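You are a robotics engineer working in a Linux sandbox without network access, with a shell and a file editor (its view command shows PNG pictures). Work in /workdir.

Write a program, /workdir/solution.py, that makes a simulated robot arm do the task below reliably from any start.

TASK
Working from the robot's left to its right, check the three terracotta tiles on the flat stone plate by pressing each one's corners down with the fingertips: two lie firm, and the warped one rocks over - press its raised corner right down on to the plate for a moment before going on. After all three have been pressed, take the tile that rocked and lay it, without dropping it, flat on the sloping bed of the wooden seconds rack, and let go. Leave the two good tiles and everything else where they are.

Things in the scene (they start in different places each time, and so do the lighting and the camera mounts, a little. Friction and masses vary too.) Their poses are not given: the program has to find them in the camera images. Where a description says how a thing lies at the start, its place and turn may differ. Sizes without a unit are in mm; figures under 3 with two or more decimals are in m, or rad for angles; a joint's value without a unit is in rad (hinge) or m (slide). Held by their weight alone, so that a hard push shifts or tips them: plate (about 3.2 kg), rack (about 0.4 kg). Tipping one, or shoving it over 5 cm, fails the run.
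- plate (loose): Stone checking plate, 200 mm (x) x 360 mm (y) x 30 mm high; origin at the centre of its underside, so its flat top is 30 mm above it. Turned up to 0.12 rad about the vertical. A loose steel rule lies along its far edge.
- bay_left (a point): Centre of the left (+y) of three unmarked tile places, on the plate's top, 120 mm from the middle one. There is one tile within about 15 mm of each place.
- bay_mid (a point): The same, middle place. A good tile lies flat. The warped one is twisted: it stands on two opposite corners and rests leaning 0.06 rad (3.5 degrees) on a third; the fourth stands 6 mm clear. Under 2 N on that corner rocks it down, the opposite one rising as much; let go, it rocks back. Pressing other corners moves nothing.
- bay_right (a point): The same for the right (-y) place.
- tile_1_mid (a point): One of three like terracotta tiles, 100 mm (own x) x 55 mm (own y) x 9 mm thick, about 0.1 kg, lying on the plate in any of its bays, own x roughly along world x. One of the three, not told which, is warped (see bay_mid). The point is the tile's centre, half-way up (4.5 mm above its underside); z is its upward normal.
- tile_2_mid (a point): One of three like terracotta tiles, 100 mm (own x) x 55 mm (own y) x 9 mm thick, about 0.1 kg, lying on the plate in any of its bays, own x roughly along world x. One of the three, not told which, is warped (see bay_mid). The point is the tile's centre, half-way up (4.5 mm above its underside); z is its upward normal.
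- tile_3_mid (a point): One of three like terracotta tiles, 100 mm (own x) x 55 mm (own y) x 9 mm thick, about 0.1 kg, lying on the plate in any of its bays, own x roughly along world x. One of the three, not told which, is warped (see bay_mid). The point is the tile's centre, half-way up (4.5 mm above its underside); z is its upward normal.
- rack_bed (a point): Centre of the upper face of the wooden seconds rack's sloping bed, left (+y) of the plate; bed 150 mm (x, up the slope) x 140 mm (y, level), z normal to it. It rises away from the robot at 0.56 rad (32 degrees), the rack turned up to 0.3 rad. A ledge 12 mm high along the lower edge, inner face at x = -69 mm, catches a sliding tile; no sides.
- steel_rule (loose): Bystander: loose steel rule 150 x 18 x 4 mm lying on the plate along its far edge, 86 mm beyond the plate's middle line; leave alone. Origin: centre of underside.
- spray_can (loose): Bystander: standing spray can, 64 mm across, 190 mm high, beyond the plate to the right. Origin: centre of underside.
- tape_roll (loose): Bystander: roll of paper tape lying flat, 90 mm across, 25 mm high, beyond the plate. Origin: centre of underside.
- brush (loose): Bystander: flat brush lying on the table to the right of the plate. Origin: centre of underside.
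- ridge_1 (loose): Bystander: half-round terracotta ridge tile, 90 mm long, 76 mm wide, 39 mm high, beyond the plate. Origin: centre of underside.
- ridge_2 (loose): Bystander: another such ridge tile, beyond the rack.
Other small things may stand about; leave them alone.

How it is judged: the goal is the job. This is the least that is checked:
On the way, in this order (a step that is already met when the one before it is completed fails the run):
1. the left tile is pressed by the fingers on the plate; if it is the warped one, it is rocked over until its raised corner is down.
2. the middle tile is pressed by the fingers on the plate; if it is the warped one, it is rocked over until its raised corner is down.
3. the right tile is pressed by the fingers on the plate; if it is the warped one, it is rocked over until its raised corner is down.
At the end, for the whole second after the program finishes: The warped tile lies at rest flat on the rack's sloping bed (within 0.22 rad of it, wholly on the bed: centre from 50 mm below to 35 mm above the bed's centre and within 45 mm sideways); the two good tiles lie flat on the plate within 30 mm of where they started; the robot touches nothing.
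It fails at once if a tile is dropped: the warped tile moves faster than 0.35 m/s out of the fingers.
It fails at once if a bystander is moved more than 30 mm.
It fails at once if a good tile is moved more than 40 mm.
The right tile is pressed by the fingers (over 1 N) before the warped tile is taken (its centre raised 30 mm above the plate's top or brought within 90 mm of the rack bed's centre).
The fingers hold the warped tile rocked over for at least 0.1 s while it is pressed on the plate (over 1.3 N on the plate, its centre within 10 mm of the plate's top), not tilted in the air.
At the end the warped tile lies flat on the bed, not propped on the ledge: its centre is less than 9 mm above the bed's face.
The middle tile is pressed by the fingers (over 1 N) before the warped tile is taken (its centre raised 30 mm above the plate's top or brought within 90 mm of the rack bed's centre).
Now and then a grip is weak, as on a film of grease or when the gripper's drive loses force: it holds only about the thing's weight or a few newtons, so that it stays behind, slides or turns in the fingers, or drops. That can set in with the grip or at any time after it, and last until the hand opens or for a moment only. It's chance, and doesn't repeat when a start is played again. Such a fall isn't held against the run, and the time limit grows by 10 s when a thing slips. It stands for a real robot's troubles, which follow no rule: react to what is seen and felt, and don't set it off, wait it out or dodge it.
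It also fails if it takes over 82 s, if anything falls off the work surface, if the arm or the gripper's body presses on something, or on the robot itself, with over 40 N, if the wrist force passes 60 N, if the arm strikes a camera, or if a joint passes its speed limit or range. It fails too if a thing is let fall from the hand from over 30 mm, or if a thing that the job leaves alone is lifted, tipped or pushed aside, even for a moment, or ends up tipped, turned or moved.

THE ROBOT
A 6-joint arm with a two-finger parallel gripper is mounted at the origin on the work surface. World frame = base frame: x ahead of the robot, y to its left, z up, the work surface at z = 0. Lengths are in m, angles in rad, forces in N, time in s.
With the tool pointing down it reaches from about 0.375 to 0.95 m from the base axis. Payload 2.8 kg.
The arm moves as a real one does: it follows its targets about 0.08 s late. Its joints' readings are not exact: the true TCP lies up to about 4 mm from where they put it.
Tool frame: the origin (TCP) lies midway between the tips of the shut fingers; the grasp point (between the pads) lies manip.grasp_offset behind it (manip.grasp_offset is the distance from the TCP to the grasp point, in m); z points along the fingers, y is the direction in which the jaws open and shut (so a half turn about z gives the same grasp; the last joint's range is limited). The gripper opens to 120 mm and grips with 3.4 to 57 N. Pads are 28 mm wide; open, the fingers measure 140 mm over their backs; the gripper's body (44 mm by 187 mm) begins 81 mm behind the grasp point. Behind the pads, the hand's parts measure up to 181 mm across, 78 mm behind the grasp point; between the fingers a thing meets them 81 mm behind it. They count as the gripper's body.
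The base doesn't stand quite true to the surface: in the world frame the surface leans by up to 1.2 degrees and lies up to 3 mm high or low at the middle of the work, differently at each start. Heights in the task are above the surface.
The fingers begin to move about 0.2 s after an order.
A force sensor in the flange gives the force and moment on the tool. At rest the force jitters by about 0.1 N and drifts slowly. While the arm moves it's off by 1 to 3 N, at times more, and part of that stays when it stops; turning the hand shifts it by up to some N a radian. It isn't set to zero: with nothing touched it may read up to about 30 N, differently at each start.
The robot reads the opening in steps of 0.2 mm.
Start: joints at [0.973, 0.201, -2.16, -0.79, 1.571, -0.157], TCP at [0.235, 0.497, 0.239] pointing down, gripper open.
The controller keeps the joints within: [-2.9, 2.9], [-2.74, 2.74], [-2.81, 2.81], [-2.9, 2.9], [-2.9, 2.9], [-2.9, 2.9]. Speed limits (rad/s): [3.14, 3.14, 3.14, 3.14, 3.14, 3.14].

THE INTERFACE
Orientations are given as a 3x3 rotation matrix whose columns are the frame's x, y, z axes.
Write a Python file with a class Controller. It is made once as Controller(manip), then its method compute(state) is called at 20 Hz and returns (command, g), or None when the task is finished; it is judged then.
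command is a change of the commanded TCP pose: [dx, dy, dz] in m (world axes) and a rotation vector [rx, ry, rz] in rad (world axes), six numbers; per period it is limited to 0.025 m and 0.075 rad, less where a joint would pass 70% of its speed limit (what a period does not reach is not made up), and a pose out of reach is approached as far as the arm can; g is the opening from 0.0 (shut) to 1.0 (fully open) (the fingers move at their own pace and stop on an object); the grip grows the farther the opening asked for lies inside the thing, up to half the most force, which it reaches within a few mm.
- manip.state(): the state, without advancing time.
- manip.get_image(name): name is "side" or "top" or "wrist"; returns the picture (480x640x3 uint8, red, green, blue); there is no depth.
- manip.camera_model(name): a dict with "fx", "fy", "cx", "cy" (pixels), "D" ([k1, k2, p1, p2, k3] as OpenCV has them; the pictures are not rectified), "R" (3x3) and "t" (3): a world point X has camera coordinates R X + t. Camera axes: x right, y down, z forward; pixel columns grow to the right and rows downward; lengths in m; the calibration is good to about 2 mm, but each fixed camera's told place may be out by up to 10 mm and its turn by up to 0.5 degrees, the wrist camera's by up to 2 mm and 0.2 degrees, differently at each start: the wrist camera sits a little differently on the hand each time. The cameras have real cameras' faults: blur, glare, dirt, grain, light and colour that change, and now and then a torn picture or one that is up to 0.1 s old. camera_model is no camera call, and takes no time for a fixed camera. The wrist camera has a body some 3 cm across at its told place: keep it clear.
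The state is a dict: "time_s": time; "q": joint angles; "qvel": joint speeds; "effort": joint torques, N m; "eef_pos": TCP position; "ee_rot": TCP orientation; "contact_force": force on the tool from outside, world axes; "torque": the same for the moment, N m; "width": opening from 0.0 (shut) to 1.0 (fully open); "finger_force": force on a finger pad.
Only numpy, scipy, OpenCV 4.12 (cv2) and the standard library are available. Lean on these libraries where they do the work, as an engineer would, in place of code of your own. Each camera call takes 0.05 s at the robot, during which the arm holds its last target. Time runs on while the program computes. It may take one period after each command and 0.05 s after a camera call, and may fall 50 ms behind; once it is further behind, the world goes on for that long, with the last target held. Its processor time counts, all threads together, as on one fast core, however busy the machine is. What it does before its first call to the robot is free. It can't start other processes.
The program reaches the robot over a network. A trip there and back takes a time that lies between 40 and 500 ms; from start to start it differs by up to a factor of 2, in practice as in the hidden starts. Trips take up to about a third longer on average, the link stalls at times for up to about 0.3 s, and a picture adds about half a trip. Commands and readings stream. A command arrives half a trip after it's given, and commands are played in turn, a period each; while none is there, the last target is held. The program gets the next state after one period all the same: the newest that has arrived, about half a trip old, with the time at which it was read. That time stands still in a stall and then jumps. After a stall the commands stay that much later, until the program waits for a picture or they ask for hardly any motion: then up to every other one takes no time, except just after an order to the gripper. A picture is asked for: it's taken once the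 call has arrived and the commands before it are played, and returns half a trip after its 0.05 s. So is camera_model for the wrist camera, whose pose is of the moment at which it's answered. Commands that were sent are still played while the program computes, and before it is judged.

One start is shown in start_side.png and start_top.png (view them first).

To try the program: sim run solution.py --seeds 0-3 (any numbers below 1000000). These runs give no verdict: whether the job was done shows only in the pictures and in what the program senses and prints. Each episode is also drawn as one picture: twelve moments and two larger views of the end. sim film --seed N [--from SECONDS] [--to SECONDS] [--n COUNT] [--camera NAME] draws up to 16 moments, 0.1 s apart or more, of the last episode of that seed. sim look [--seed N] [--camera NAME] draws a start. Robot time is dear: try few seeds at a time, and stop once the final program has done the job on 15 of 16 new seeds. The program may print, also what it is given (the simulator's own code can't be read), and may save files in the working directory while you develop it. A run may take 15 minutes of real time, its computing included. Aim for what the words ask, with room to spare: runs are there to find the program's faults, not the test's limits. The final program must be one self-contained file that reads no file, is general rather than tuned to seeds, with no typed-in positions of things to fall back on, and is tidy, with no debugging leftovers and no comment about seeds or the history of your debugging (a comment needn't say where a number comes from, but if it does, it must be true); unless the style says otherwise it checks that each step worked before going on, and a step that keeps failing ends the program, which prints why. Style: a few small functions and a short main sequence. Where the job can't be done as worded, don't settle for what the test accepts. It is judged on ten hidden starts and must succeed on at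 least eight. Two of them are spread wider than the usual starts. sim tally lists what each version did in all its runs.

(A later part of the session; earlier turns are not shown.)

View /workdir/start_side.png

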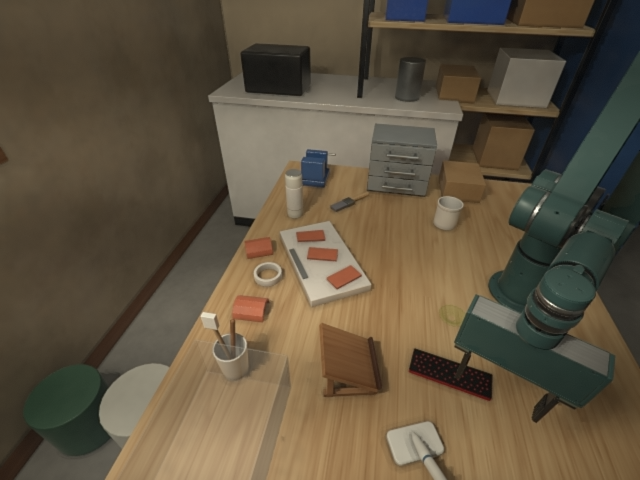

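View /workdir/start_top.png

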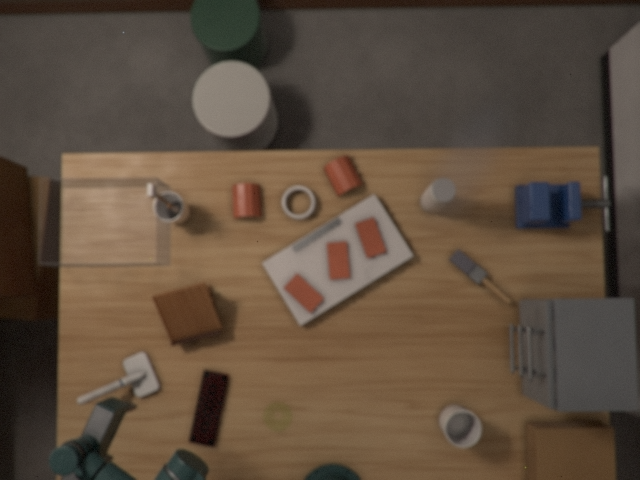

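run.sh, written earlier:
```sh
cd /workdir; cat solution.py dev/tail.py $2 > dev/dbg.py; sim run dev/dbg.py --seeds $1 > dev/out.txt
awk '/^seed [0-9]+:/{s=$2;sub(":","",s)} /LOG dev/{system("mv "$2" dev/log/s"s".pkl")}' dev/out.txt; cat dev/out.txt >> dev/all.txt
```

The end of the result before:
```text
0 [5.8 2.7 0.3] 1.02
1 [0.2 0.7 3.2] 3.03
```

```bash
cd /workdir; sed 's/^    return min(((fit.cost/    for f in fits: print("   ",round(f.cost,1),f.nfev,f.x[:5])\n    global DBG;DBG=(outlines,fits)\n&/' solution.py > dev/sol2.py; cat > dev/t6.py <<'E'
import sys,time;sys.path.insert(0,'dev')
from show import *
import sol2
o=[]
for s in sys.argv[1:]:
    L,V,E=load(s);bed=Pose(*[e for e in E if e[1]=='see_bed'][-1][3]);E=[e for e in E if e[1]!='see_bed'];r=[]
    for j in range(3):
        ev=E[5*j:5+5*j]
        v=V[ev[0][0]];t=see_tile(v,Pose(*ev[0][2][0]),bed);S=[(v,t)]
        for e in ev[1:]:
            v=V[e[0]];t=fit_tile(v,t,(.005,.005,.001),FLAT);S.append((v,t))
        print(s,j,*[t.p*1000 for v,t in S]);sol2.rocking(S)
        if (s,j) in(('0',1),('1',2)):
            ol,fits=sol2.DBG;r=min(fits,key=lambda f:f.cost).fun[23:]
            for v,t,P,N,Ed in ol:
                im=v.im[...,::-1].copy()
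                for u,n,k in zip(Ed,N,-r):cv2.line(im,tuple(u.astype(int)),tuple((u+n*k*15).astype(int)),(0,255,0) if k>0 else (255,0,0),1)
                r=r[len(P):];o.append(im[40:440,110:560])
mont(o,5)
E
python3 dev/t6.py 0 1
```

View /workdir/dev/a.png

```text
0 0 [ 695.9 -126.    36.3] [ 697.6 -126.8   35.9] [ 698.4 -126.7   35.9] [ 697.9 -126.5   35.9] [ 700.1 -128.    37.5]
    11.8 8 [-2.5  1.7  0.4  2.1 -0.1]
    7.7 10 [ 5.8 -0.8 -0.9 -0.2 -0. ]
    13.1 9 [-5.2  1.8  1.7  0.   0. ]
    9.4 10 [ 2.8 -0.6  0.4  2.6  0.1]
0 1 [ 625.9 -248.5   33.2] [ 627.9 -249.8   33.6] [ 628.1 -248.8   32.6] [ 629.3 -247.2   29.7] [ 631.6 -248.8   29.8]
    45.3 10 [-1.   1.7 -0.4 -1.   0. ]
    42.2 8 [-1.2  2.3  0.3 -1.1 -0.1]
    43.5 11 [ 2.7  1.7  0.  -0.7 -0.1]
    37.0 11 [-1.9  2.9  0.1 -1.7 -0.2]
0 2 [ 573.3 -325.9   32.7] [ 575.2 -327.5   33.1] [ 577.1 -327.8   33. ] [ 577.4 -329.1   33. ] [ 579.3 -330.6   33.2]
    15.5 4 [ 0.   0.7  0.   0.2 -0.3]
    15.2 4 [-0.7  0.9  0.1  0.4 -0.3]
    15.4 4 [ 0.3  0.7 -0.1  0.3 -0.3]
    15.3 4 [-0.3  0.8  0.   0.1 -0.3]
1 0 [576.7 -49.   33.9] [579.6 -49.8  34.1] [580.2 -49.5  34.1] [582.6 -50.5  34. ] [584.  -50.9  34.1]
    14.7 6 [ 0.2  0.7 -0.8  0.  -0.4]
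    14.8 6 [-0.2  0.9 -0.8  0.1 -0.4]
    14.8 6 [-0.   0.8 -0.8  0.1 -0.4]
    14.8 6 [ 0.   0.8 -0.8  0.1 -0.4]
1 1 [ 585.3 -180.4   35.8] [ 587.4 -181.5   35. ] [ 587.8 -181.4   35. ] [ 589.6 -182.4   34.9] [ 591.3 -183.5   34.7]
    15.8 5 [ 0.2 -0.5 -0.8 -0.2  0.1]
    15.6 5 [-0.8 -0.2 -0.6 -0.   0.1]
    15.6 5 [ 0.7 -0.6 -0.9 -0.   0.1]
    15.7 5 [-0.3 -0.3 -0.8 -0.3  0.1]
1 2 [ 661.  -274.5   34.4] [ 664.  -275.9   34.5] [ 665.7 -273.8   37.8] [ 666.1 -276.6   35.1] [ 669.1 -278.4   35.1]
    79.6 10 [-4.7  1.2 -3.9  0.8 -0.5]
    57.4 12 [ 2.9 -0.9 -3.5 -0.1  0. ]
    87.4 9 [-2.3  0.6 -2.8 -0.4 -0.2]
    56.2 14 [ 3.2 -1.2 -2.7 -0.  -0.3]
```

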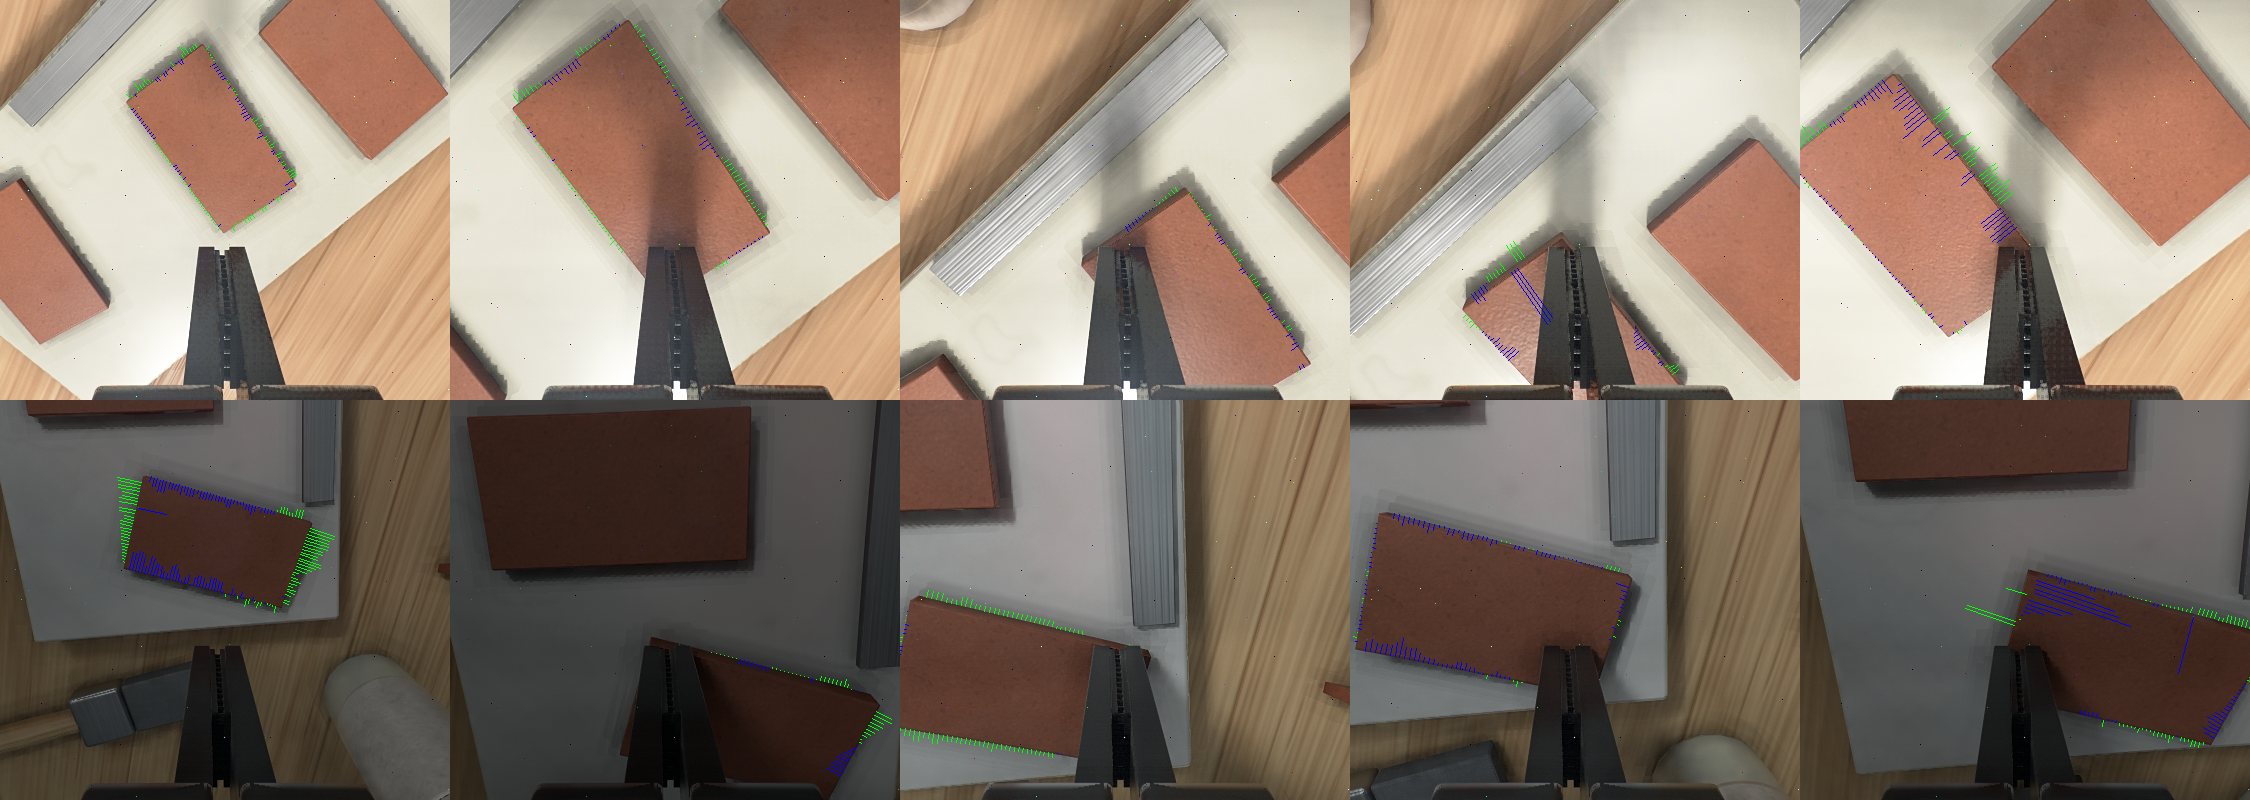

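```bash
cd /workdir; cat > dev/ed.py <<'E'
import re
s=open('solution.py').read()
def fn(name,new,ind=''):
    global s
    m=re.search(r'^%sdef %s\(.*?(?=^\n%s\S|^\n\n\S)'%(ind,name,ind if ind else '\n'),s,re.S|re.M)
    s=s[:m.start()]+new.lstrip('\n')+s[m.end():]
def rep(a,b):
    global s
    assert s.count(a)==1,a
    s=s.replace(a,b)
def save(): open('solution.py','w').write(s)
E
PYTHONPATH=dev python3 - <<'E'
from ed import *
fn('rocking','''
def rocking(sightings, slope):
    """How far a corner of a tile went down, from its (view, pose) at rest and under each of the presses.

    Each corner in turn is taken to stand raised, except while it is pressed, when the opposite one does;
    the height that explains the outlines best is returned. It is near zero for a firm tile.
    """
    outlines = [(view, tile, *tile_edges(view, tile, 8)) for view, tile in sightings]
    level = sightings[0][1].p[2]

    def errors(x, raised):      # x in mm; a lean or a turn counts by what it does 50 mm out
        rise, height, lean, bloom, nudges = x[0], x[1], x[2:4] / 0.05, x[4], x[5:].reshape(-1, 4)
        out = [0.1 * x, 1.5 * x[2:5]]
        for pressed, (view, tile, points, normals, edges) in enumerate(outlines, -1):
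            dx, dy, twirl, give = nudges[pressed]
            if pressed < 0 or (pressed - raised) % 2 == 0:      # the other two presses may tip it part of the way
                give = rise * (pressed == raised)
            share = np.sign(CORNERS[raised, :2]) * points[:, :2] / TILE[:2]
            lift = (rise - give) * np.prod(0.5 + share, 1) + give * np.prod(0.5 - share, 1)
            at = points @ turn(yaw_of(tile.R) + twirl / 50).T
            at[:, 2] += at[:, :2] @ slope + (at[:, :2] @ lean + lift) / 1000
            pixels = view.project(np.r_[tile.p[:2], level] + np.array([dx, dy, height]) / 1000 + at)
            out.append(((pixels - edges) * normals).sum(1) + bloom)
        return np.concatenate(out)

    fits, zero = [], np.zeros(5 + 4 * len(outlines))
    for raised in range(len(CORNERS)):
        e, J = errors(zero, raised), approx_fprime(zero, errors, 0.01, raised)
        fits.append(least_squares(lambda x: e + J @ x, zero, lambda x: J.copy(), loss="soft_l1", f_scale=0.3,
                                  ftol=1e-4, max_nfev=25))
    return min(((fit.cost, fit.x[0] / 1000) for fit in fits if fit.x[0] > 0), default=(0, 0))[1]
''')
rep('import least_squares','import approx_fprime, least_squares')
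rep('''    fall = -gaussian_filter(map_coordinates(view.log @ CLAY, at, order=1, mode="nearest"), (0.7, 4), (0, 1))
    seen = map_coordinates(view.free, at, order=0).all(1)
''','''    seen = map_coordinates(view.free, at, order=0).all(1)
    clay = map_coordinates(view.log @ CLAY, at, order=1, mode="nearest")
    if seen.any():      # level the top face down to the duller side faces
        clay = np.minimum(clay, np.median(clay[seen][:, [0, -1]], 0) @ [0.55, 0.45])
    fall = -gaussian_filter(clay, (0.7, 4), (0, 1))
''')
rep('''def compose(''','''def plane_through(points):
    """(a, b, c) of the plane z = a x + b y + c."""
    x, y, z = np.transpose(points)
    return np.linalg.lstsq(np.c_[x, y, np.ones(len(x))], z, rcond=None)[0]


def compose(''')
rep('rocking(sightings), touches','rocking(sightings, plane_through(touches)[:2]), touches')
rep('''    x, y, z = np.transpose(touches)
    bench = np.linalg.lstsq(np.c_[x, y, np.ones(len(x))], z - PLATE[2] - TILE[2], rcond=None)[0]
    return tiles, int(np.argmax(rocks)), bench''','''    return tiles, int(np.argmax(rocks)), plane_through(touches) - [0, 0, PLATE[2] + TILE[2]]''')
save()
E
cat > dev/t6.py <<'E'
import sys,time,os;sys.path.insert(0,'dev')
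from show import *
src=open('solution.py').read().replace('    return min(((fit.cost','    global DBG;DBG=(outlines,fits)\n    return min(((fit.cost');G={};exec(src,G)
o=[]
for s in sys.argv[1:]:
    L,V,E=load(s);bed=Pose(*[e for e in E if e[1]=='see_bed'][-1][3]);E=[e for e in E if e[1]!='see_bed'];r=[]
    for j in range(3):
        ev=E[5*j:5+5*j]
        if len(ev)<5: break
        v=V[ev[0][0]];t=see_tile(v,Pose(*ev[0][2][0]),bed);S=[(v,t)]
        for e in ev[1:]:
            v=V[e[0]];t=fit_tile(v,t,(.005,.005,.001),FLAT) or print('nofit',e[0]) or t;S.append((v,t))
        T=np.array([e[5][0] for e in ev[1:]])
        a=G['rocking'](S,plane_through(T)[:2]);ol,fits=G['DBG']
        print(s,j,'rock %.1f'%(a*1000),'saddle %5.2f'%(T[:,2]@[500,-500,500,-500]),'creep',(t.p-S[0][1].p)*1000,' | '.join('%.1f c%.0f'%(f.x[0],f.cost) for f in fits),min(fits,key=lambda f:f.cost).x[1:5])
        if f'{s}:{j}' in os.environ.get('SHOW','').split():
            r=min(fits,key=lambda f:f.cost).fun[28:]
            for v,t,P,N,Ed in ol:
                im=v.im[...,::-1].copy()
                for u,n,k in zip(Ed,N,-r):cv2.line(im,tuple(u.astype(int)),tuple((u+n*k*15).astype(int)),(0,255,0) if k>0 else (255,0,0),1)
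                r=r[len(P):];o.append(im[40:440,130:530])
if o:mont(o,5)
E
OMP_NUM_THREADS=1 python3 dev/t6.py 0 1
```

```text
0 0 rock 5.4 saddle  0.37 creep [ 4.1 -2.1 -0.3] -2.3 c9 | 5.4 c5 | -3.7 c7 | 3.8 c7 [-3.4 -0.5  0.2  0.5]
0 1 rock 0.6 saddle -0.02 creep [ 4.3 -1.1 -2.4] 0.6 c11 | -1.2 c12 | 0.4 c11 | -1.1 c12 [-2.4 -0.2  0.   0.5]
0 2 rock 0.0 saddle  0.02 creep [ 5.9 -4.7 -0.6] -0.2 c10 | -0.1 c10 | -0.3 c10 | -0.0 c10 [-1.4  0.  -0.2  0.4]
1 0 rock 0.6 saddle  0.03 creep [ 7.  -2.  -1.3] 0.6 c34 | -0.0 c33 | 0.6 c34 | 0.6 c33 [-2.3 -0.5 -0.3  0.4]
1 1 rock 0.8 saddle  0.03 creep [ 5.9 -3.2 -2.2] 0.8 c19 | -1.0 c16 | 0.2 c19 | -0.1 c16 [-2.7 -0.1 -0.2  0.5]
1 2 rock 4.7 saddle  0.42 creep [ 4.9 -3.3 -0.5] -8.6 c35 | 4.7 c15 | -5.5 c41 | 4.7 c22 [-3.8 -0.1  1.1  0.8]
```

```bash
cd /workdir; bash dev/run.sh 2-5; head -60 dev/out.txt; cat > dev/brief.sh <<'E'
awk '/^seed [0-9]+:/{p=0} /right tile/{p=1} p||/^seed|peaks|tile:|stopped|rror/' /workdir/dev/out.txt | grep -v -E "LOG|drawn"
E
bash dev/brief.sh | tail -n +17;  OMP_NUM_THREADS=1 python3 dev/t6.py 2 3 4 5
```

```text
seed 2: ran (52.39 s, 0.3 s of it while the program computed)
  peaks (forces smoothed over 0.04 s; joint_speed as a share of its limit): {'wrist_N': 22.15, 'joint_speed': 0.38}
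  printed:
    0.7 find_layout ((<[635.1  64.9  34.5] ypr[140.   0.   0.]>, <[609.4 -33.1  34.5] ypr[140.   0.   0.]>, <[ 604.7 -144.7   34.5] ypr[60.  0.  0.]>), (<[507.8 306.9  77. ] ypr[100.   0.   0.]>, <[803.2 173.7  77. ] ypr[-0.  0.  0.]>, <[923.2 268.7  77. ] ypr[-0.  0.  0.]>), ([ 769.3 -299.8  100. ])) pic0
    2.6 see <[499.1 301.9  77. ] ypr[  25. -560.   -0.]> pic1
    4.5 see <[624.8  61.6  36.3] ypr[132.4  -0.2  -0.1]> pic2
    7.0 touch True tcp [584.6  74.6  39.6] w 0.4 ff 4.9
    7.3 see <[625.8  61.8  34.6] ypr[130.4 -13.5  -0. ]> pic3
    9.0 touch True tcp [661.6  85.1  40.2] w 0.4 ff 2.1
    9.3 see <[627.3  62.8  34.6] ypr[133.4 -13.5  -0.2]> pic4
    11.3 touch True tcp [670.1  50.1  39.7] w 0.4 ff 4.3
    11.6 see <[629.7  62.2  34.6] ypr[129.9 -13.5  -0.1]> pic5
    13.7 touch True tcp [593.7  39.5  39.2] w 0.4 ff 4.7
    14.0 see <[630.2  61.8  34.9] ypr[130.9 -13.4  -0.1]> pic6
    left tile: a corner gave by 0.5 mm
    16.3 see <[600.5 -36.5  34.1] ypr[123.8  -0.7   0. ]> pic7
    18.7 touch True tcp [561.3 -23.5  38.1] w 0.4 ff 4.5
    19.0 see <[601.5 -36.4  32.6] ypr[119.6 -10.8   0.1]> pic8
    20.8 touch True tcp [638.4 -13.7  38.6] w 0.4 ff 4.1
    21.1 see <[603.1 -36.   32.6] ypr[120.1 -10.8   0.1]> pic9
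    22.9 touch True tcp [645.3 -49.6  38.2] w 0.4 ff 3.6
    23.1 see <[606.  -37.3  32.6] ypr[132.  -10.7  -0. ]> pic10
    25.2 touch True tcp [570.4 -60.5  37.6] w 0.4 ff 5.2
    25.5 see <[607.6 -38.3  32.8] ypr[135.8 -11.1  -0. ]> pic11
    middle tile: a corner gave by 0.8 mm
    27.9 see <[ 596.1 -149.    33.7] ypr[-3.5 -0.7 -0. ]> pic12
    30.3 touch True tcp [ 558.4 -131.4   36.6] w 0.4 ff 3.8
    30.6 see <[ 597.  -149.1   32.8] ypr[-3.3 -1.8 -0.2]> pic13
    32.5 touch True tcp [ 636.3 -131.1   36.7] w 0.4 ff 3.0
    32.8 see <[ 599.6 -149.5   32.8] ypr[12.8 -1.7 -0.3]> pic14
    34.2 touch True tcp [ 638.6 -167.2   37. ] w 0.4 ff 1.8
    34.5 see <[ 601.1 -150.9   32.7] ypr[-0.6 -1.7 -0.3]> pic15
    36.6 touch True tcp [ 562.2 -169.1   35.8] w 0.4 ff 4.9
    36.9 see <[ 601.7 -152.5   33.3] ypr[ -1.8 -42.2  -0.2]> pic16
    right tile: a corner gave by 3.1 mm
    39.1 see <[ 600.7 -152.4   33.9] ypr[ -7.1 -41.7   0.1]> pic17
    42.0 touch True tcp [ 602.4 -153.6   27.9] w 71.1 ff 8.8
    42.5 pick <[-2.7 -0.   6.3] ypr[-0.1 11.4 -5.9]> tcp [ 603.5 -150.4   27.7] w 54.6 ff 30.4
    46.6 see <[485.4 301.3  94.3] ypr[  40.1 -545.9   -8.5]> pic18
    46.6 carry <[ 1.6 -1.6  6.1] ypr[10.2 25.2 -5.7]> tcp [487.3 303.   88.3] w 54.9 ff 23.4
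    48.1 touch True tcp [493.  302.8  74.4] w 54.9 ff 23.4
    48.6 lay <[500.  302.1  80.7] ypr[  25. -560.   -0.]> pic18
    51.0 see <[480.7 300.3  75.7] ypr[  11.6 -560.     7.4]> pic19
    the warped tile lies on the rack
    LOG dev/log/56468.pkl
seed 3: ran (49.78 s, 0.31 s of it while the program computed)
  peaks (forces smoothed over 0.04 s; joint_speed as a share of its limit): {'wrist_N': 34.33, 'joint_speed': 0.35}
  printed:
    0.5 find_layout ((<[419.9  18.9  34.5] ypr[70.  0.  0.]>, <[ 422.2 -122.4   34.5] ypr[-170.    0.    0.]>, <[ 412.8 -219.3   34.5] ypr[-170.    0.    0.]>), (<[588. 254.  77.] ypr[300.   0.   0.]>, <[388.2 612.9  77. ] ypr[-0.  0.  0.]>), ()) pic0
    2.6 see <[598.1 267.9  77. ] ypr[ 240. -560.    0.]> pic1
    4.4 see <[424.3  26.2  30.4] ypr[54.8 -0.5 -0.1]> pic2
    7.0 touch True tcp [384.2  42.3  31.5] w 0.4 ff 5.9
    7.2 see <[425.   26.4  28.4] ypr[ 53.4 -25.2  -0.1]> pic3
    8.9 touch True tcp [462.5  46.6  33.5] w 0.4 ff 6.3
    9.1 see <[427.4  26.6  28.4] ypr[ 46.  -25.2   0.1]> pic4
    10.5 touch True tcp [465.1  10.7  33.4] w 0.4 ff 4.7
    10.7 see <[429.6  25.8  28.5] ypr[ 56.  -25.2  -0.1]> pic5
    12.9 touch True tcp [391.7   5.8  31.5] w 0.4 ff 7.1
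    13.1 see <[431.3  25.2  28.6] ypr[ 62.5 -25.5  -0.3]> pic6
    left tile: a corner gave by 0.9 mm
    left tile: a corner gave by 0.9 mm
    middle tile: a corner gave by 4.9 mm
    right tile: a corner gave by 0.1 mm
    37.7 see <[ 431.1 -117.8   31. ] ypr[-193.   -67.2    0.1]> pic17
    40.5 touch True tcp [ 431.2 -117.4   22.9] w 71.1 ff 15.4
    41.0 pick <[-1.7 -0.   8.2] ypr[-2.2  9.3 -6. ]> tcp [ 433.4 -115.7   22.8] w 54.6 ff 30.9
    44.8 see <[580.  261.3  87. ] ypr[ 264.8 -537.9  -14.5]> pic18
    44.8 carry <[-2.2 -1.5  8.7] ypr[18.7 30.4 -5.4]> tcp [586.  264.3  80.8] w 54.6 ff 28.5
    45.7 touch True tcp [593.2 267.8  73.9] w 54.6 ff 28.5
    45.9 lay <[599.1 268.1  82.5] ypr[ 240. -560.    0.]> pic18
    48.4 see <[575.6 262.6  76.7] ypr[ 243.5 -560.    -1.5]> pic19
    the warped tile lies on the rack
seed 4: ran (50.76 s, 0.28 s of it while the program computed)
  peaks (forces smoothed over 0.04 s; joint_speed as a share of its limit): {'wrist_N': 12.9, 'joint_speed': 0.34}
    left tile: a corner gave by 0.1 mm
    middle tile: a corner gave by 0.5 mm
    right tile: a corner gave by 4.6 mm
    38.3 see <[ 618.5 -339.3   40. ] ypr[ 63.1 -25.7  -0. ]> pic17
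    41.0 touch True tcp [ 620.5 -340.5   35. ] w 71.1 ff 5.0
    41.5 pick <[-1.1  0.   5.1] ypr[1.1 4.1 6.6]> tcp [ 619.8 -341.8   34.9] w 54.6 ff 32.1
    45.7 see <[569.7 226.   95.4] ypr[ 100.6 -465.7   -3.1]> pic18
    45.7 carry <[ 0.2 -0.9  8.7] ypr[ 4.9 97.   6.9]> tcp [574.1 227.3  88. ] w 54.6 ff 28.5
    46.7 touch True tcp [583.5 226.2  79.5] w 54.6 ff 28.5
    46.8 lay <[590.6 228.3  89. ] ypr[  95. -560.    0.]> pic18
    49.4 see <[571.2 225.6  76.7] ypr[  95.7 -559.9   -0.1]> pic19
    the warped tile lies on the rack
seed 5: ran (53.4 s, 0.31 s of it while the program computed)
  peaks (forces smoothed over 0.04 s; joint_speed as a share of its limit): {'wrist_N': 16.0, 'joint_speed': 0.5}
    left tile: a corner gave by 3.4 mm
    middle tile: a corner gave by 0.9 mm
    right tile: a corner gave by 0.1 mm
    40.9 see <[607.1  -6.8  36.1] ypr[106.8 -44.9   0.2]> pic17
    43.7 touch True tcp [608.4  -6.3  29.9] w 71.1 ff 5.9
    44.2 pick <[-1.7 -0.   6.4] ypr[-2.5  6.1 -5.2]> tcp [608.5  -3.8  29.7] w 54.6 ff 30.1
    48.1 see <[517.7 378.6  95.5] ypr[ 183.7 -561.8   -7.7]> pic18
    48.1 carry <[-0.3 -1.7  6.3] ypr[ 8.8  4.7 -5.2]> tcp [521.  380.9  90.4] w 54.6 ff 28.5
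    49.3 touch True tcp [527.6 383.   80.8] w 54.6 ff 28.5
    49.5 lay <[535.6 383.1  87.8] ypr[ 170. -560.    0.]> pic18
    52.0 see <[514.3 377.4  82.3] ypr[ 152.5 -559.9    9.6]> pic19
    the warped tile lies on the rack
4 run
2 0 rock 0.5 saddle -0.05 creep [ 5.4  0.3 -1.4] 0.2 c7 | -0.3 c8 | 0.5 c7 | -0.5 c7 [-2.8 -0.  -0.   0.6]
2 1 rock 0.8 saddle  0.00 creep [ 7.  -1.8 -1.3] 0.5 c9 | -0.2 c10 | 0.8 c9 | -0.0 c10 [-2.6 -0.3  0.2  0.6]
2 2 rock 3.1 saddle  0.53 creep [ 5.6 -3.4 -0.4] -0.7 c10 | 3.1 c10 | -1.5 c10 | 2.3 c10 [-2.7  0.2 -0.2  0.7]
3 0 rock 0.9 saddle  0.00 creep [ 6.9 -1.  -1.7] 0.3 c11 | 0.2 c11 | -0.3 c11 | 0.9 c10 [-3.3 -0.6 -0.5  0.8]
3 1 rock 4.9 saddle  0.51 creep [ 4.2 -2.7  0. ] -1.7 c12 | 4.9 c10 | -3.9 c12 | 3.0 c12 [-2.8 -0.3  0.1  0.7]
3 2 rock 0.1 saddle -0.04 creep [ 6.2 -4.8 -1. ] 0.1 c10 | 0.1 c10 | -0.1 c10 | 0.1 c10 [-2.2 -0.2  0.1  0.6]
4 0 rock 0.1 saddle  0.02 creep [ 6.9 -2.3 -1. ] 0.1 c5 | -0.3 c5 | -0.1 c5 | -0.1 c5 [-1.4 -0.2 -0.3  0.3]
4 1 rock 0.5 saddle  0.01 creep [ 5.4 -2.4 -1.3] -0.3 c7 | 0.5 c7 | -0.7 c7 | 0.5 c7 [-2.4 -0.1  0.1  0.5]
4 2 rock 4.6 saddle  0.50 creep [ 2.9 -3.3 -0.7] -1.4 c9 | 4.6 c8 | -3.4 c8 | 2.9 c8 [-3.2 -0.4 -0.1  0.5]
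5 0 rock 3.4 saddle  0.43 creep [ 5.8 -2.3 -1.1] -1.0 c20 | 4.8 c22 | -2.5 c19 | 3.4 c20 [-1.4  0.5  0.4  0.5]
5 1 rock 0.9 saddle  0.01 creep [ 3.9 -1.2 -0.7] 0.4 c16 | -0.6 c16 | 0.9 c16 | -0.5 c16 [-2.2  0.1  0.   0.6]
5 2 rock 0.1 saddle  0.01 creep [ 2.7 -1.8 -0.8] -0.1 c8 | -0.0 c8 | -0.0 c8 | 0.1 c8 [-1.7  0.1 -0.   0.5]
```

```bash
cd /workdir; PYTHONPATH=dev python3 - <<'E'
from ed import *
rep('FLAT = (0.002, 0.002, 0.1)              #','FLAT = (0.0, 0.0, 0.1)                  #')
rep('WARP = 0.006\n','WARP = 0.006\nFELT_TWIST = 0.075                      # share of the warp that remains under flat fingertips pressing the corners\n')
rep('''    return points[seen], normals[seen], rays[np.arange(len(rays)), fall.argmax(1)][seen]''','''    edges = rays[np.arange(len(rays)), fall.argmax(1)] - 0.6 * normals      # levelling moves an edge outwards
    return points[seen], normals[seen], edges[seen]''')
rep('''    return fit_tile(view, guess, (0.01, 0.002, 0.001), (0.002, 0.05, 0.01))''','''    return fit_tile(view, guess, (0.01, 0.002, 0.0), (0.0, 0.1, 0.02))''')
rep('from its (view, pose) at rest and under each of the presses.','from sightings (corner pressed or None, view, pose).')
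rep('''[(view, tile, *tile_edges(view, tile, 8)) for view, tile in sightings]
    level = sightings[0][1].p[2]''','''[(pressed, view, tile, *tile_edges(view, tile, 8)) for pressed, view, tile in sightings]
    level = sightings[0][2].p[2]''')
rep('''        for pressed, (view, tile, points, normals, edges) in enumerate(outlines, -1):
            dx, dy, twirl, give = nudges[pressed]
            if pressed < 0 or (pressed - raised) % 2 == 0:      # the other two presses may tip it part of the way''','''        for (pressed, view, tile, points, normals, edges), (dx, dy, twirl, give) in zip(outlines, nudges):
            if pressed is None or (pressed - raised) % 2 == 0:      # the other two presses may tip it part way''')
fn('touch','''
    def touch(self, direction, travel, force, speed, aside=0.0):
        """Advance until something pushes back steadily with the force; returns whether it did."""
        start, stamp = self.target.p, None
        while (self.target.p - start) @ direction < travel:
            if (self.zero - self.state["contact_force"]) @ direction > force * 0.7:
                # The target runs ahead of the late readings: take back all but enough to keep pressing.
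                excess = np.clip((self.target.p - self.pose.p) @ direction - force * 0.0003, 0, 0.004)
                yield self.step(self.target.p - excess * direction + aside, self.target.R)
                aside = 0.0
                yield from self.wait(0.15)
                for _ in range(6):
                    felt = (self.zero - (yield from self.wait(0.15))) @ direction
                    if felt > force:
                        return True
                    yield self.step(self.target.p + 0.0004 * direction, self.target.R)
            fresh, stamp = self.state["time_s"] != stamp, self.state["time_s"]
            yield self.step(self.target.p + fresh * speed * DT * direction, self.target.R)
        return False
''','    ')
fn('press_corners','''
def press_corners(arm, tile):
    """Press each corner firmly down; returns the sightings of the tile and the places touched."""
    sightings, touches = [(None, arm.last_view, tile)], []
    top = tile.p[2] + TILE[2] / 2 + 0.003
    for pressed, corner in enumerate(CORNERS):
        spot = (tile.p + tile.R @ corner)[:2]
        inwards = np.r_[-spot, 0] / np.hypot(*spot)     # a loaded arm yields outwards, and would drag the tile
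        yield from arm.move(np.r_[spot, top + WARP + 0.004])
        yield from arm.move(np.r_[spot, top + 0.002])
        yield from arm.catch_up(0.008)
        if not (yield from arm.touch(-UP, 0.015, 3.5, 0.005, 0.0013 * inwards)):
            raise Failure("the fingertips found nothing at a tile's corner")
        touches.append(arm.pose.p)
        top = arm.pose.p[2]
        seen = yield from arm.see(fit_tile, tile, (0.005, 0.005, 0.001), FLAT)
        if seen:
            tile = seen
            sightings.append((pressed, arm.last_view, tile))
        yield from arm.move(np.r_[arm.target.p[:2], top + WARP + 0.006])
    yield from arm.move(tile.p + 0.08 * UP)
    return sightings, touches
''')
rep('''        tile, rock, touched = yield from press_corners(arm, tile)
        print(f"{name} tile: a corner gave by {rock * 1000:.1f} mm")
        tiles, rocks, touches = tiles + [tile], rocks + [rock], touches + touched
    if max(rocks) < WARP / 2:''','''        sightings, touched = yield from press_corners(arm, tile)
        seen = rocking(sightings, plane_through(touched)[:2])
        felt = abs(np.dot([1, -1, 1, -1], touched)[2]) / 2 / FELT_TWIST
        print(f"{name} tile: seen to rock by {seen * 1000:.1f} mm, felt to be warped by {felt * 1000:.1f} mm")
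        tiles.append(sightings[-1][2])
        rocks.append((min(seen, WARP) + min(felt, WARP)) / 2)
        touches += touched
    if max(rocks) < WARP / 3:''')
rep('''    if not (yield from arm.touch(-normal, 0.035, 3.0, 0.013)):
        return None
''','''    if not ((yield from arm.touch(-normal, 0.009, 3.0, 0.012)) or (yield from arm.touch(-normal, 0.02, 3.0, 0.006))):
        return None
''')
rep('''    return Pose(held.p * [1, 0, 1], held.R)''','''    # The fingertips stand on what the tile lies on; leaning, they do so on one edge.
    return Pose(held.R @ [held.p @ held.R[:, 0], 0, TILE[2] / 2 - 0.014 * np.sin(lean)], held.R)''')
fn('carry','''
def carry(arm, held, bed):
    """Bring the tile over the bed; returns its pose in the hand there, or None if it was lost."""
    before = yield from arm.see(see_held, arm, held, bed)
    over = hand_for(bed, held, AT_LEDGE + 0.035, 0.06)
    for goal in (Pose(np.r_[arm.target.p[:2], over.p[2] + 0.005], None), over,
                 hand_for(bed, held, AT_LEDGE + 0.01, 0.016)):
        yield from arm.move(*goal, go_on=arm.holds_tile)
    yield from arm.settle()
    after = arm.holds_tile() and (yield from arm.see(see_held, arm, held, bed))
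    if not arm.holds_tile():
        return None
    if before and after:
        slip = relative(after, before)
        if abs(slip.p[0]) > 0.003 or abs(slip.R[2, 0]) > 0.06:
            print("the tile has moved in the fingers")
            return compose(held, Pose(slip.p * [1, 0, 0], turn(0, np.arcsin(slip.R[2, 0]))))
    return held
''')
fn('see_held','''
def see_held(view, arm, held, bed):
    """Pose of the tile in the hand, where it may have slid or turned between the pads."""
    view.hide(bed, LEDGE, LEDGE_SIZE)
    tile = fit_tile(view, compose(arm.pose, held), (0.01, 0.002, 0.0), (0.0, 0.1, 0.02))
    return tile and relative(tile, arm.pose)
''')
rep("0.02, 2.0, 0.007)","0.02, 2.5, 0.005)")
rep('''0.005), speed=0.03)
''','''0.006), speed=0.03)
''')
save()
t=open('dev/t6.py').read()
t=t.replace("G['rocking'](S,","G['rocking']([(k,*x) for k,x in zip((None,0,1,2,3),S)],")
open('dev/t6.py','w').write(t)
t=open('dev/tail.py').read()
t=t.replace("for x in a],r","for x in a if x is not s],r").replace("'find_layout pick","'check_tiles find_layout pick")
open('dev/tail.py','w').write(t)
E
OMP_NUM_THREADS=1 python3 dev/t6.py 0 1 2 3 4 5 | cut -c1-30; bash dev/run.sh 3-8; bash dev/brief.sh | sed 's/check_tiles.*>),//';  OMP_NUM_THREADS=1 python3 dev/t6.py 3 4 5 6 7 8
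```

```text
0 0 rock 5.5 saddle  0.37 cree
0 1 rock 0.6 saddle -0.02 cree
0 2 rock 0.0 saddle  0.02 cree
1 0 rock 0.5 saddle  0.03 cree
1 1 rock 0.9 saddle  0.03 cree
1 2 rock 4.8 saddle  0.42 cree
2 0 rock 0.7 saddle -0.05 cree
2 1 rock 0.5 saddle  0.00 cree
2 2 rock 3.2 saddle  0.53 cree
3 0 rock 1.0 saddle  0.00 cree
3 1 rock 5.4 saddle  0.51 cree
3 2 rock 0.3 saddle -0.04 cree
4 0 rock 0.1 saddle  0.02 cree
4 1 rock 0.5 saddle  0.01 cree
4 2 rock 4.7 saddle  0.50 cree
5 0 rock 3.7 saddle  0.43 cree
5 1 rock 1.1 saddle  0.01 cree
5 2 rock 0.0 saddle  0.01 cree
seed 3: ran (53.77 s, 0.31 s of it while the program computed)
  peaks (forces smoothed over 0.04 s; joint_speed as a share of its limit): {'wrist_N': 15.38, 'joint_speed': 0.35}
    left tile: seen to rock by 0.9 mm, felt to be warped by 0.5 mm
    middle tile: seen to rock by 5.2 mm, felt to be warped by 3.7 mm
    right tile: seen to rock by 0.5 mm, felt to be warped by 0.8 mm
    38.8  1, [ 23.2   4.6 -16.5]) pic16
    40.0 see <[ 429.8 -117.8   27.5] ypr[-196.8    0.     0. ]> pic17
    41.8 touch False tcp [ 429.8 -117.8   29.2] w 71.1 ff 0.0
    43.0 touch True tcp [ 429.9 -117.8   23. ] w 71.1 ff 6.8
    43.5 pick <[-1.1  0.   4.5] ypr[-0.5  5.3 -5.1]> tcp [ 431.2 -116.6   22.9] w 54.6 ff 29.2
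    43.7 see <[-2.3 -1.2  4.5] ypr[  1.4 -47.7  -5.2]> pic18
    47.6 see <[-2.  -1.2  4.5] ypr[  4.1 -40.1  -5.2]> pic19
    47.6 carry <[-1.1  0.   4.5] ypr[-0.5  5.3 -5.1]> tcp [584.1 264.2  84. ] w 54.6 ff 28.5
    49.7 touch True tcp [592.9 266.8  72.9] w 54.6 ff 31.3
    50.1 lay <[597.9 267.9  76.1] ypr[ 240. -560.    0.]> pic19
    52.4 see <[576.9 261.5  68.8] ypr[ 259.3 -559.9  -10.3]> pic20
    the warped tile lies on the rack
seed 4: ran (55.83 s, 0.3 s of it while the program computed)
  peaks (forces smoothed over 0.04 s; joint_speed as a share of its limit): {'wrist_N': 9.24, 'joint_speed': 0.33}
    left tile: seen to rock by 0.2 mm, felt to be warped by 0.4 mm
    middle tile: seen to rock by 0.3 mm, felt to be warped by 0.0 mm
    right tile: seen to rock by 4.9 mm, felt to be warped by 4.0 mm
    40.4  2, [-9.1 -3.7  9.2]) pic16
    41.5 see <[ 614.3 -337.5   37.1] ypr[75.4  0.   0. ]> pic17
    43.3 touch False tcp [ 614.1 -338.    39. ] w 71.1 ff 0.0
    44.1 touch True tcp [ 614.5 -338.2   35.1] w 71.1 ff 3.4
    44.6 pick <[-0.1 -0.   4.5] ypr[0.6 2.3 2.2]> tcp [ 614.5 -338.8   35.1] w 54.6 ff 29.3
    44.9 see <[-0.3 -1.4  4.5] ypr[12.  51.5  2.5]> pic18
    49.2 see <[ 0.4 -1.1  4.5] ypr[ 9.3 -8.4  2.2]> pic19
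    49.2 carry <[-0.1 -0.   4.5] ypr[0.6 2.3 2.2]> tcp [573.3 226.6  88.6] w 54.6 ff 28.6
    51.6 touch True tcp [583.  227.1  75.3] w 54.6 ff 29.2
    52.0 lay <[588.4 227.6  78.7] ypr[  95. -560.    0.]> pic19
    54.4 see <[570.6 223.2  72.1] ypr[ 100.8 -560.    -3.1]> pic20
    the warped tile lies on the rack
seed 5: ran (60.74 s, 0.34 s of it while the program computed)
  peaks (forces smoothed over 0.04 s; joint_speed as a share of its limit): {'wrist_N': 12.81, 'joint_speed': 0.5}
    left tile: seen to rock by 3.7 mm, felt to be warped by 7.2 mm
    middle tile: seen to rock by 0.4 mm, felt to be warped by 0.3 mm
    right tile: seen to rock by 0.0 mm, felt to be warped by 0.0 mm
    44.0  0, [-0.1 16.3 -0.4]) pic16
    46.6 see <[600.7  -7.2  32.5] ypr[117.   0.   0.]> pic17
    48.5 touch False tcp [600.2  -6.9  34.4] w 71.1 ff 0.0
    49.4 touch True tcp [600.9  -6.7  29.9] w 71.1 ff 5.1
    50.0 pick <[-0.7  0.   4.5] ypr[-2.1  2.9 -1.8]> tcp [601.2  -5.4  29.8] w 54.6 ff 30.0
    50.3 see <[-1.2 -1.8  4.5] ypr[ 7.4 33.9 -1.6]> pic18
    54.4 see <[-1.  -1.8  4.5] ypr[ 8.7 -2.8 -1.8]> pic19
    54.4 carry <[-0.7  0.   4.5] ypr[-2.1  2.9 -1.8]> tcp [519.1 380.2  91.7] w 54.6 ff 28.5
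    56.6 touch True tcp [529.1 381.6  79.7] w 54.6 ff 29.9
    57.0 lay <[534.5 382.8  83.2] ypr[ 170. -560.    0.]> pic19
    59.3 see <[516.5 376.3  76.4] ypr[ 153.  -559.9    9. ]> pic20
    the warped tile lies on the rack
seed 6: ran (57.27 s, 0.29 s of it while the program computed)
  peaks (forces smoothed over 0.04 s; joint_speed as a share of its limit): {'wrist_N': 16.38, 'joint_speed': 0.41}
    left tile: seen to rock by 0.2 mm, felt to be warped by 0.1 mm
    middle tile: seen to rock by 0.0 mm, felt to be warped by 0.2 mm
    right tile: seen to rock by 5.2 mm, felt to be warped by 4.7 mm
    41.2  2, [-11.5   4.   10.4]) pic16
    42.1 see <[ 638.8 -155.    38.8] ypr[452.   0.   0.]> pic17
    44.0 touch False tcp [ 638.7 -155.1   41. ] w 71.1 ff 0.0
    45.6 touch True tcp [ 639.7 -155.3   32.6] w 71.1 ff 5.3
    46.1 pick <[-1.8 -0.   4.5] ypr[-2.1  3.1  2.7]> tcp [ 640.4 -154.3   32.6] w 54.6 ff 30.2
    46.3 see <[-1.3 -1.6  4.5] ypr[  5.  -28.5   2.6]> pic18
    50.4 see <[-0.4 -1.5  4.5] ypr[  7.1 -48.4   2.5]> pic19
    50.4 carry <[-1.8 -0.   4.5] ypr[-2.1  3.1  2.7]> tcp [511.6 243.6  91.8] w 54.6 ff 28.6
    53.0 touch True tcp [520.6 245.6  78.1] w 54.6 ff 30.7
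    53.5 lay <[524.4 245.9  80.5] ypr[ 200. -560.    0.]> pic19
    55.9 see <[507.5 239.   76.1] ypr[ 184.6 -559.9    8.2]> pic20
    the warped tile lies on the rack
seed 7: ran (58.78 s, 0.29 s of it while the program computed)
  peaks (forces smoothed over 0.04 s; joint_speed as a share of its limit): {'wrist_N': 16.95, 'joint_speed': 0.56}
    left tile: seen to rock by 0.3 mm, felt to be warped by 0.1 mm
    middle tile: seen to rock by 5.3 mm, felt to be warped by 4.2 mm
    right tile: seen to rock by 0.2 mm, felt to be warped by 0.5 mm
    43.0  1, [ 9.8 15.7 -4.5]) pic16
    44.9 see <[ 558.  -201.    32.1] ypr[-836.7    0.     0. ]> pic17
    46.7 touch False tcp [ 558.1 -200.8   34.5] w 71.1 ff 0.0
    47.9 touch True tcp [ 558.6 -200.9   28.4] w 71.1 ff 6.1
    48.4 pick <[-0.5  0.   4.5] ypr[-1.9  2.8 -4.1]> tcp [ 559.6 -200.4   28.2] w 54.6 ff 30.6
    48.7 see <[-1.  -0.6  4.5] ypr[ 6.3 -5.7 -4.1]> pic18
    52.5 see <[-0.8 -0.7  4.5] ypr[11.2 -0.8 -4.1]> pic19
    52.5 carry <[-0.5  0.   4.5] ypr[-1.9  2.8 -4.1]> tcp [531.  140.8  88. ] w 54.6 ff 28.5
    54.5 touch True tcp [539.2 143.2  76.5] w 54.6 ff 28.5
    54.8 lay <[546.5 143.7  81.1] ypr[ 115. -560.   -0.]> pic19
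    57.4 see <[524.9 140.1  71.9] ypr[  97.1 -559.9    9.5]> pic20
    the warped tile lies on the rack
seed 8: ran (58.08 s, 0.29 s of it while the program computed)
  peaks (forces smoothed over 0.04 s; joint_speed as a share of its limit): {'wrist_N': 14.95, 'joint_speed': 0.42}
    left tile: seen to rock by 0.6 mm, felt to be warped by 0.1 mm
    middle tile: seen to rock by 0.6 mm, felt to be warped by 0.1 mm
    right tile: seen to rock by 4.5 mm, felt to be warped by 7.6 mm
    41.9  2, [-3.6 -2.3  2.7]) pic16
    43.0 see <[ 545.1 -190.1   36.3] ypr[-317.3    0.     0. ]> pic17
    44.9 touch False tcp [ 545.  -191.    38.7] w 71.1 ff 0.0
    46.3 touch True tcp [ 545.5 -191.1   31.2] w 71.1 ff 5.3
    46.9 pick <[-1.2 -0.   4.5] ypr[2.5 4.6 0.3]> tcp [ 545.8 -191.7   31.2] w 54.6 ff 29.8
    47.2 see <[-2.5 -0.4  4.5] ypr[-6.1 -5.6  0.3]> pic18
    51.2 see <[-2.  -0.6  4.5] ypr[  2.7 -40.7   0.3]> pic19
    51.2 carry <[-1.2 -0.   4.5] ypr[2.5 4.6 0.3]> tcp [431.7 276.8  86.4] w 54.6 ff 28.5
    53.8 touch True tcp [442.3 274.6  72.8] w 54.6 ff 31.4
    54.3 lay <[445.3 274.7  74.6] ypr[-105. -560.    0.]> pic19
    56.7 see <[428.5 272.8  73.3] ypr[-116.3 -560.     6. ]> pic20
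    the warped tile lies on the rack
6 run
3 0 rock 0.9 saddle -0.04 creep [ 5.7 -0.6 -0.6] -0.4 c14 | 0.1 c14 | -0.5 c14 | 0.9 c14 [-0.9 -0.4 -0.3  0.2]
3 1 rock 5.1 saddle  0.24 creep [ 3.3 -2.6  2.1] -1.4 c14 | 5.1 c13 | -3.2 c13 | 3.6 c13 [-0.6  0.  -0.   0.2]
3 2 rock 0.5 saddle -0.05 creep [ 4.3 -2.8 -0.1] -0.1 c12 | 0.4 c11 | -0.4 c12 | 0.5 c11 [-0.  -0.2  0.   0. ]
4 0 rock 0.2 saddle -0.01 creep [ 0.6 -0.3  0.5] 0.2 c8 | -0.4 c8 | 0.2 c8 | -0.2 c8 [ 1.5 -0.1 -0.2 -0.5]
4 1 rock 0.3 saddle -0.00 creep [-1.4 -0.  -0.2] -0.3 c6 | 0.2 c6 | -0.6 c6 | 0.3 c6 [-0.   0.1 -0.1 -0.1]
4 2 rock 4.9 saddle  0.28 creep [-1.4 -0.5  0.4] -1.7 c7 | 4.9 c5 | -4.0 c6 | 2.8 c6 [-0.6 -0.3 -0.  -0.1]
5 0 rock 3.7 saddle  0.61 creep [ 0.3 -2.7 -0.1] -1.1 c20 | 4.6 c22 | -2.8 c19 | 3.7 c19 [ 1.1  0.7  0.2 -0.1]
5 1 rock 0.4 saddle  0.00 creep [0.8 0.3 0.4] -0.1 c12 | -0.1 c13 | 0.4 c12 | -0.4 c12 [ 0.3  0.1  0.1 -0. ]
5 2 rock 0.0 saddle -0.01 creep [ 2.1 -1.1  0.1] -0.1 c8 | -0.2 c7 | -0.0 c8 | -0.0 c7 [0.1 0.1 0.1 0.1]
6 0 rock 0.2 saddle  0.01 creep [-3.  -0.4 -0.4] 0.4 c12 | 0.1 c12 | 0.5 c12 | 0.2 c12 [-1.  -0.2 -0.4  0.1]
6 1 rock 0.0 saddle  0.00 creep [-0.1  0.1 -0.1] 0.0 c12 | -0.5 c12 | 0.0 c12 | -0.5 c12 [-0.4 -0.2 -0.   0.1]
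6 2 rock 5.2 saddle  0.35 creep [-3.  -0.9  0.3] -2.2 c11 | 5.2 c9 | -3.5 c11 | 3.5 c11 [-0.9 -0.2  0.1 -0.1]
7 0 rock 0.3 saddle -0.01 creep [ 6.2 -1.1  0. ] -0.1 c12 | -0.7 c12 | 0.3 c12 | -0.9 c12 [-0.4  0.1  0.   0.2]
7 1 rock 5.3 saddle  0.32 creep [-2.7  0.   1.4] -2.5 c11 | 5.3 c8 | -4.5 c11 | 2.8 c10 [-1.   0.1 -0.   0.1]
7 2 rock 0.2 saddle -0.03 creep [ 3.1 -1.5 -0.3] -0.0 c8 | -0.2 c8 | 0.1 c8 | 0.2 c8 [-0.6 -0.5 -0.3  0.1]
8 0 rock 0.6 saddle  0.01 creep [ 4.7 -0.  -0.5] 0.6 c13 | -0.6 c13 | 0.8 c13 | 0.1 c13 [-0.9 -0.5 -0.   0.1]
8 1 rock 0.6 saddle -0.01 creep [-0.6 -0.1 -0.3] 0.6 c11 | -0.0 c11 | 0.6 c11 | 0.3 c11 [-0.  -0.5  0.2 -0.1]
8 2 rock 4.5 saddle  0.54 creep [ 0.8 -2.  -0.1] -2.2 c13 | 4.5 c12 | -3.1 c14 | 2.2 c14 [-1.6 -0.  -0.3  0.2]
```

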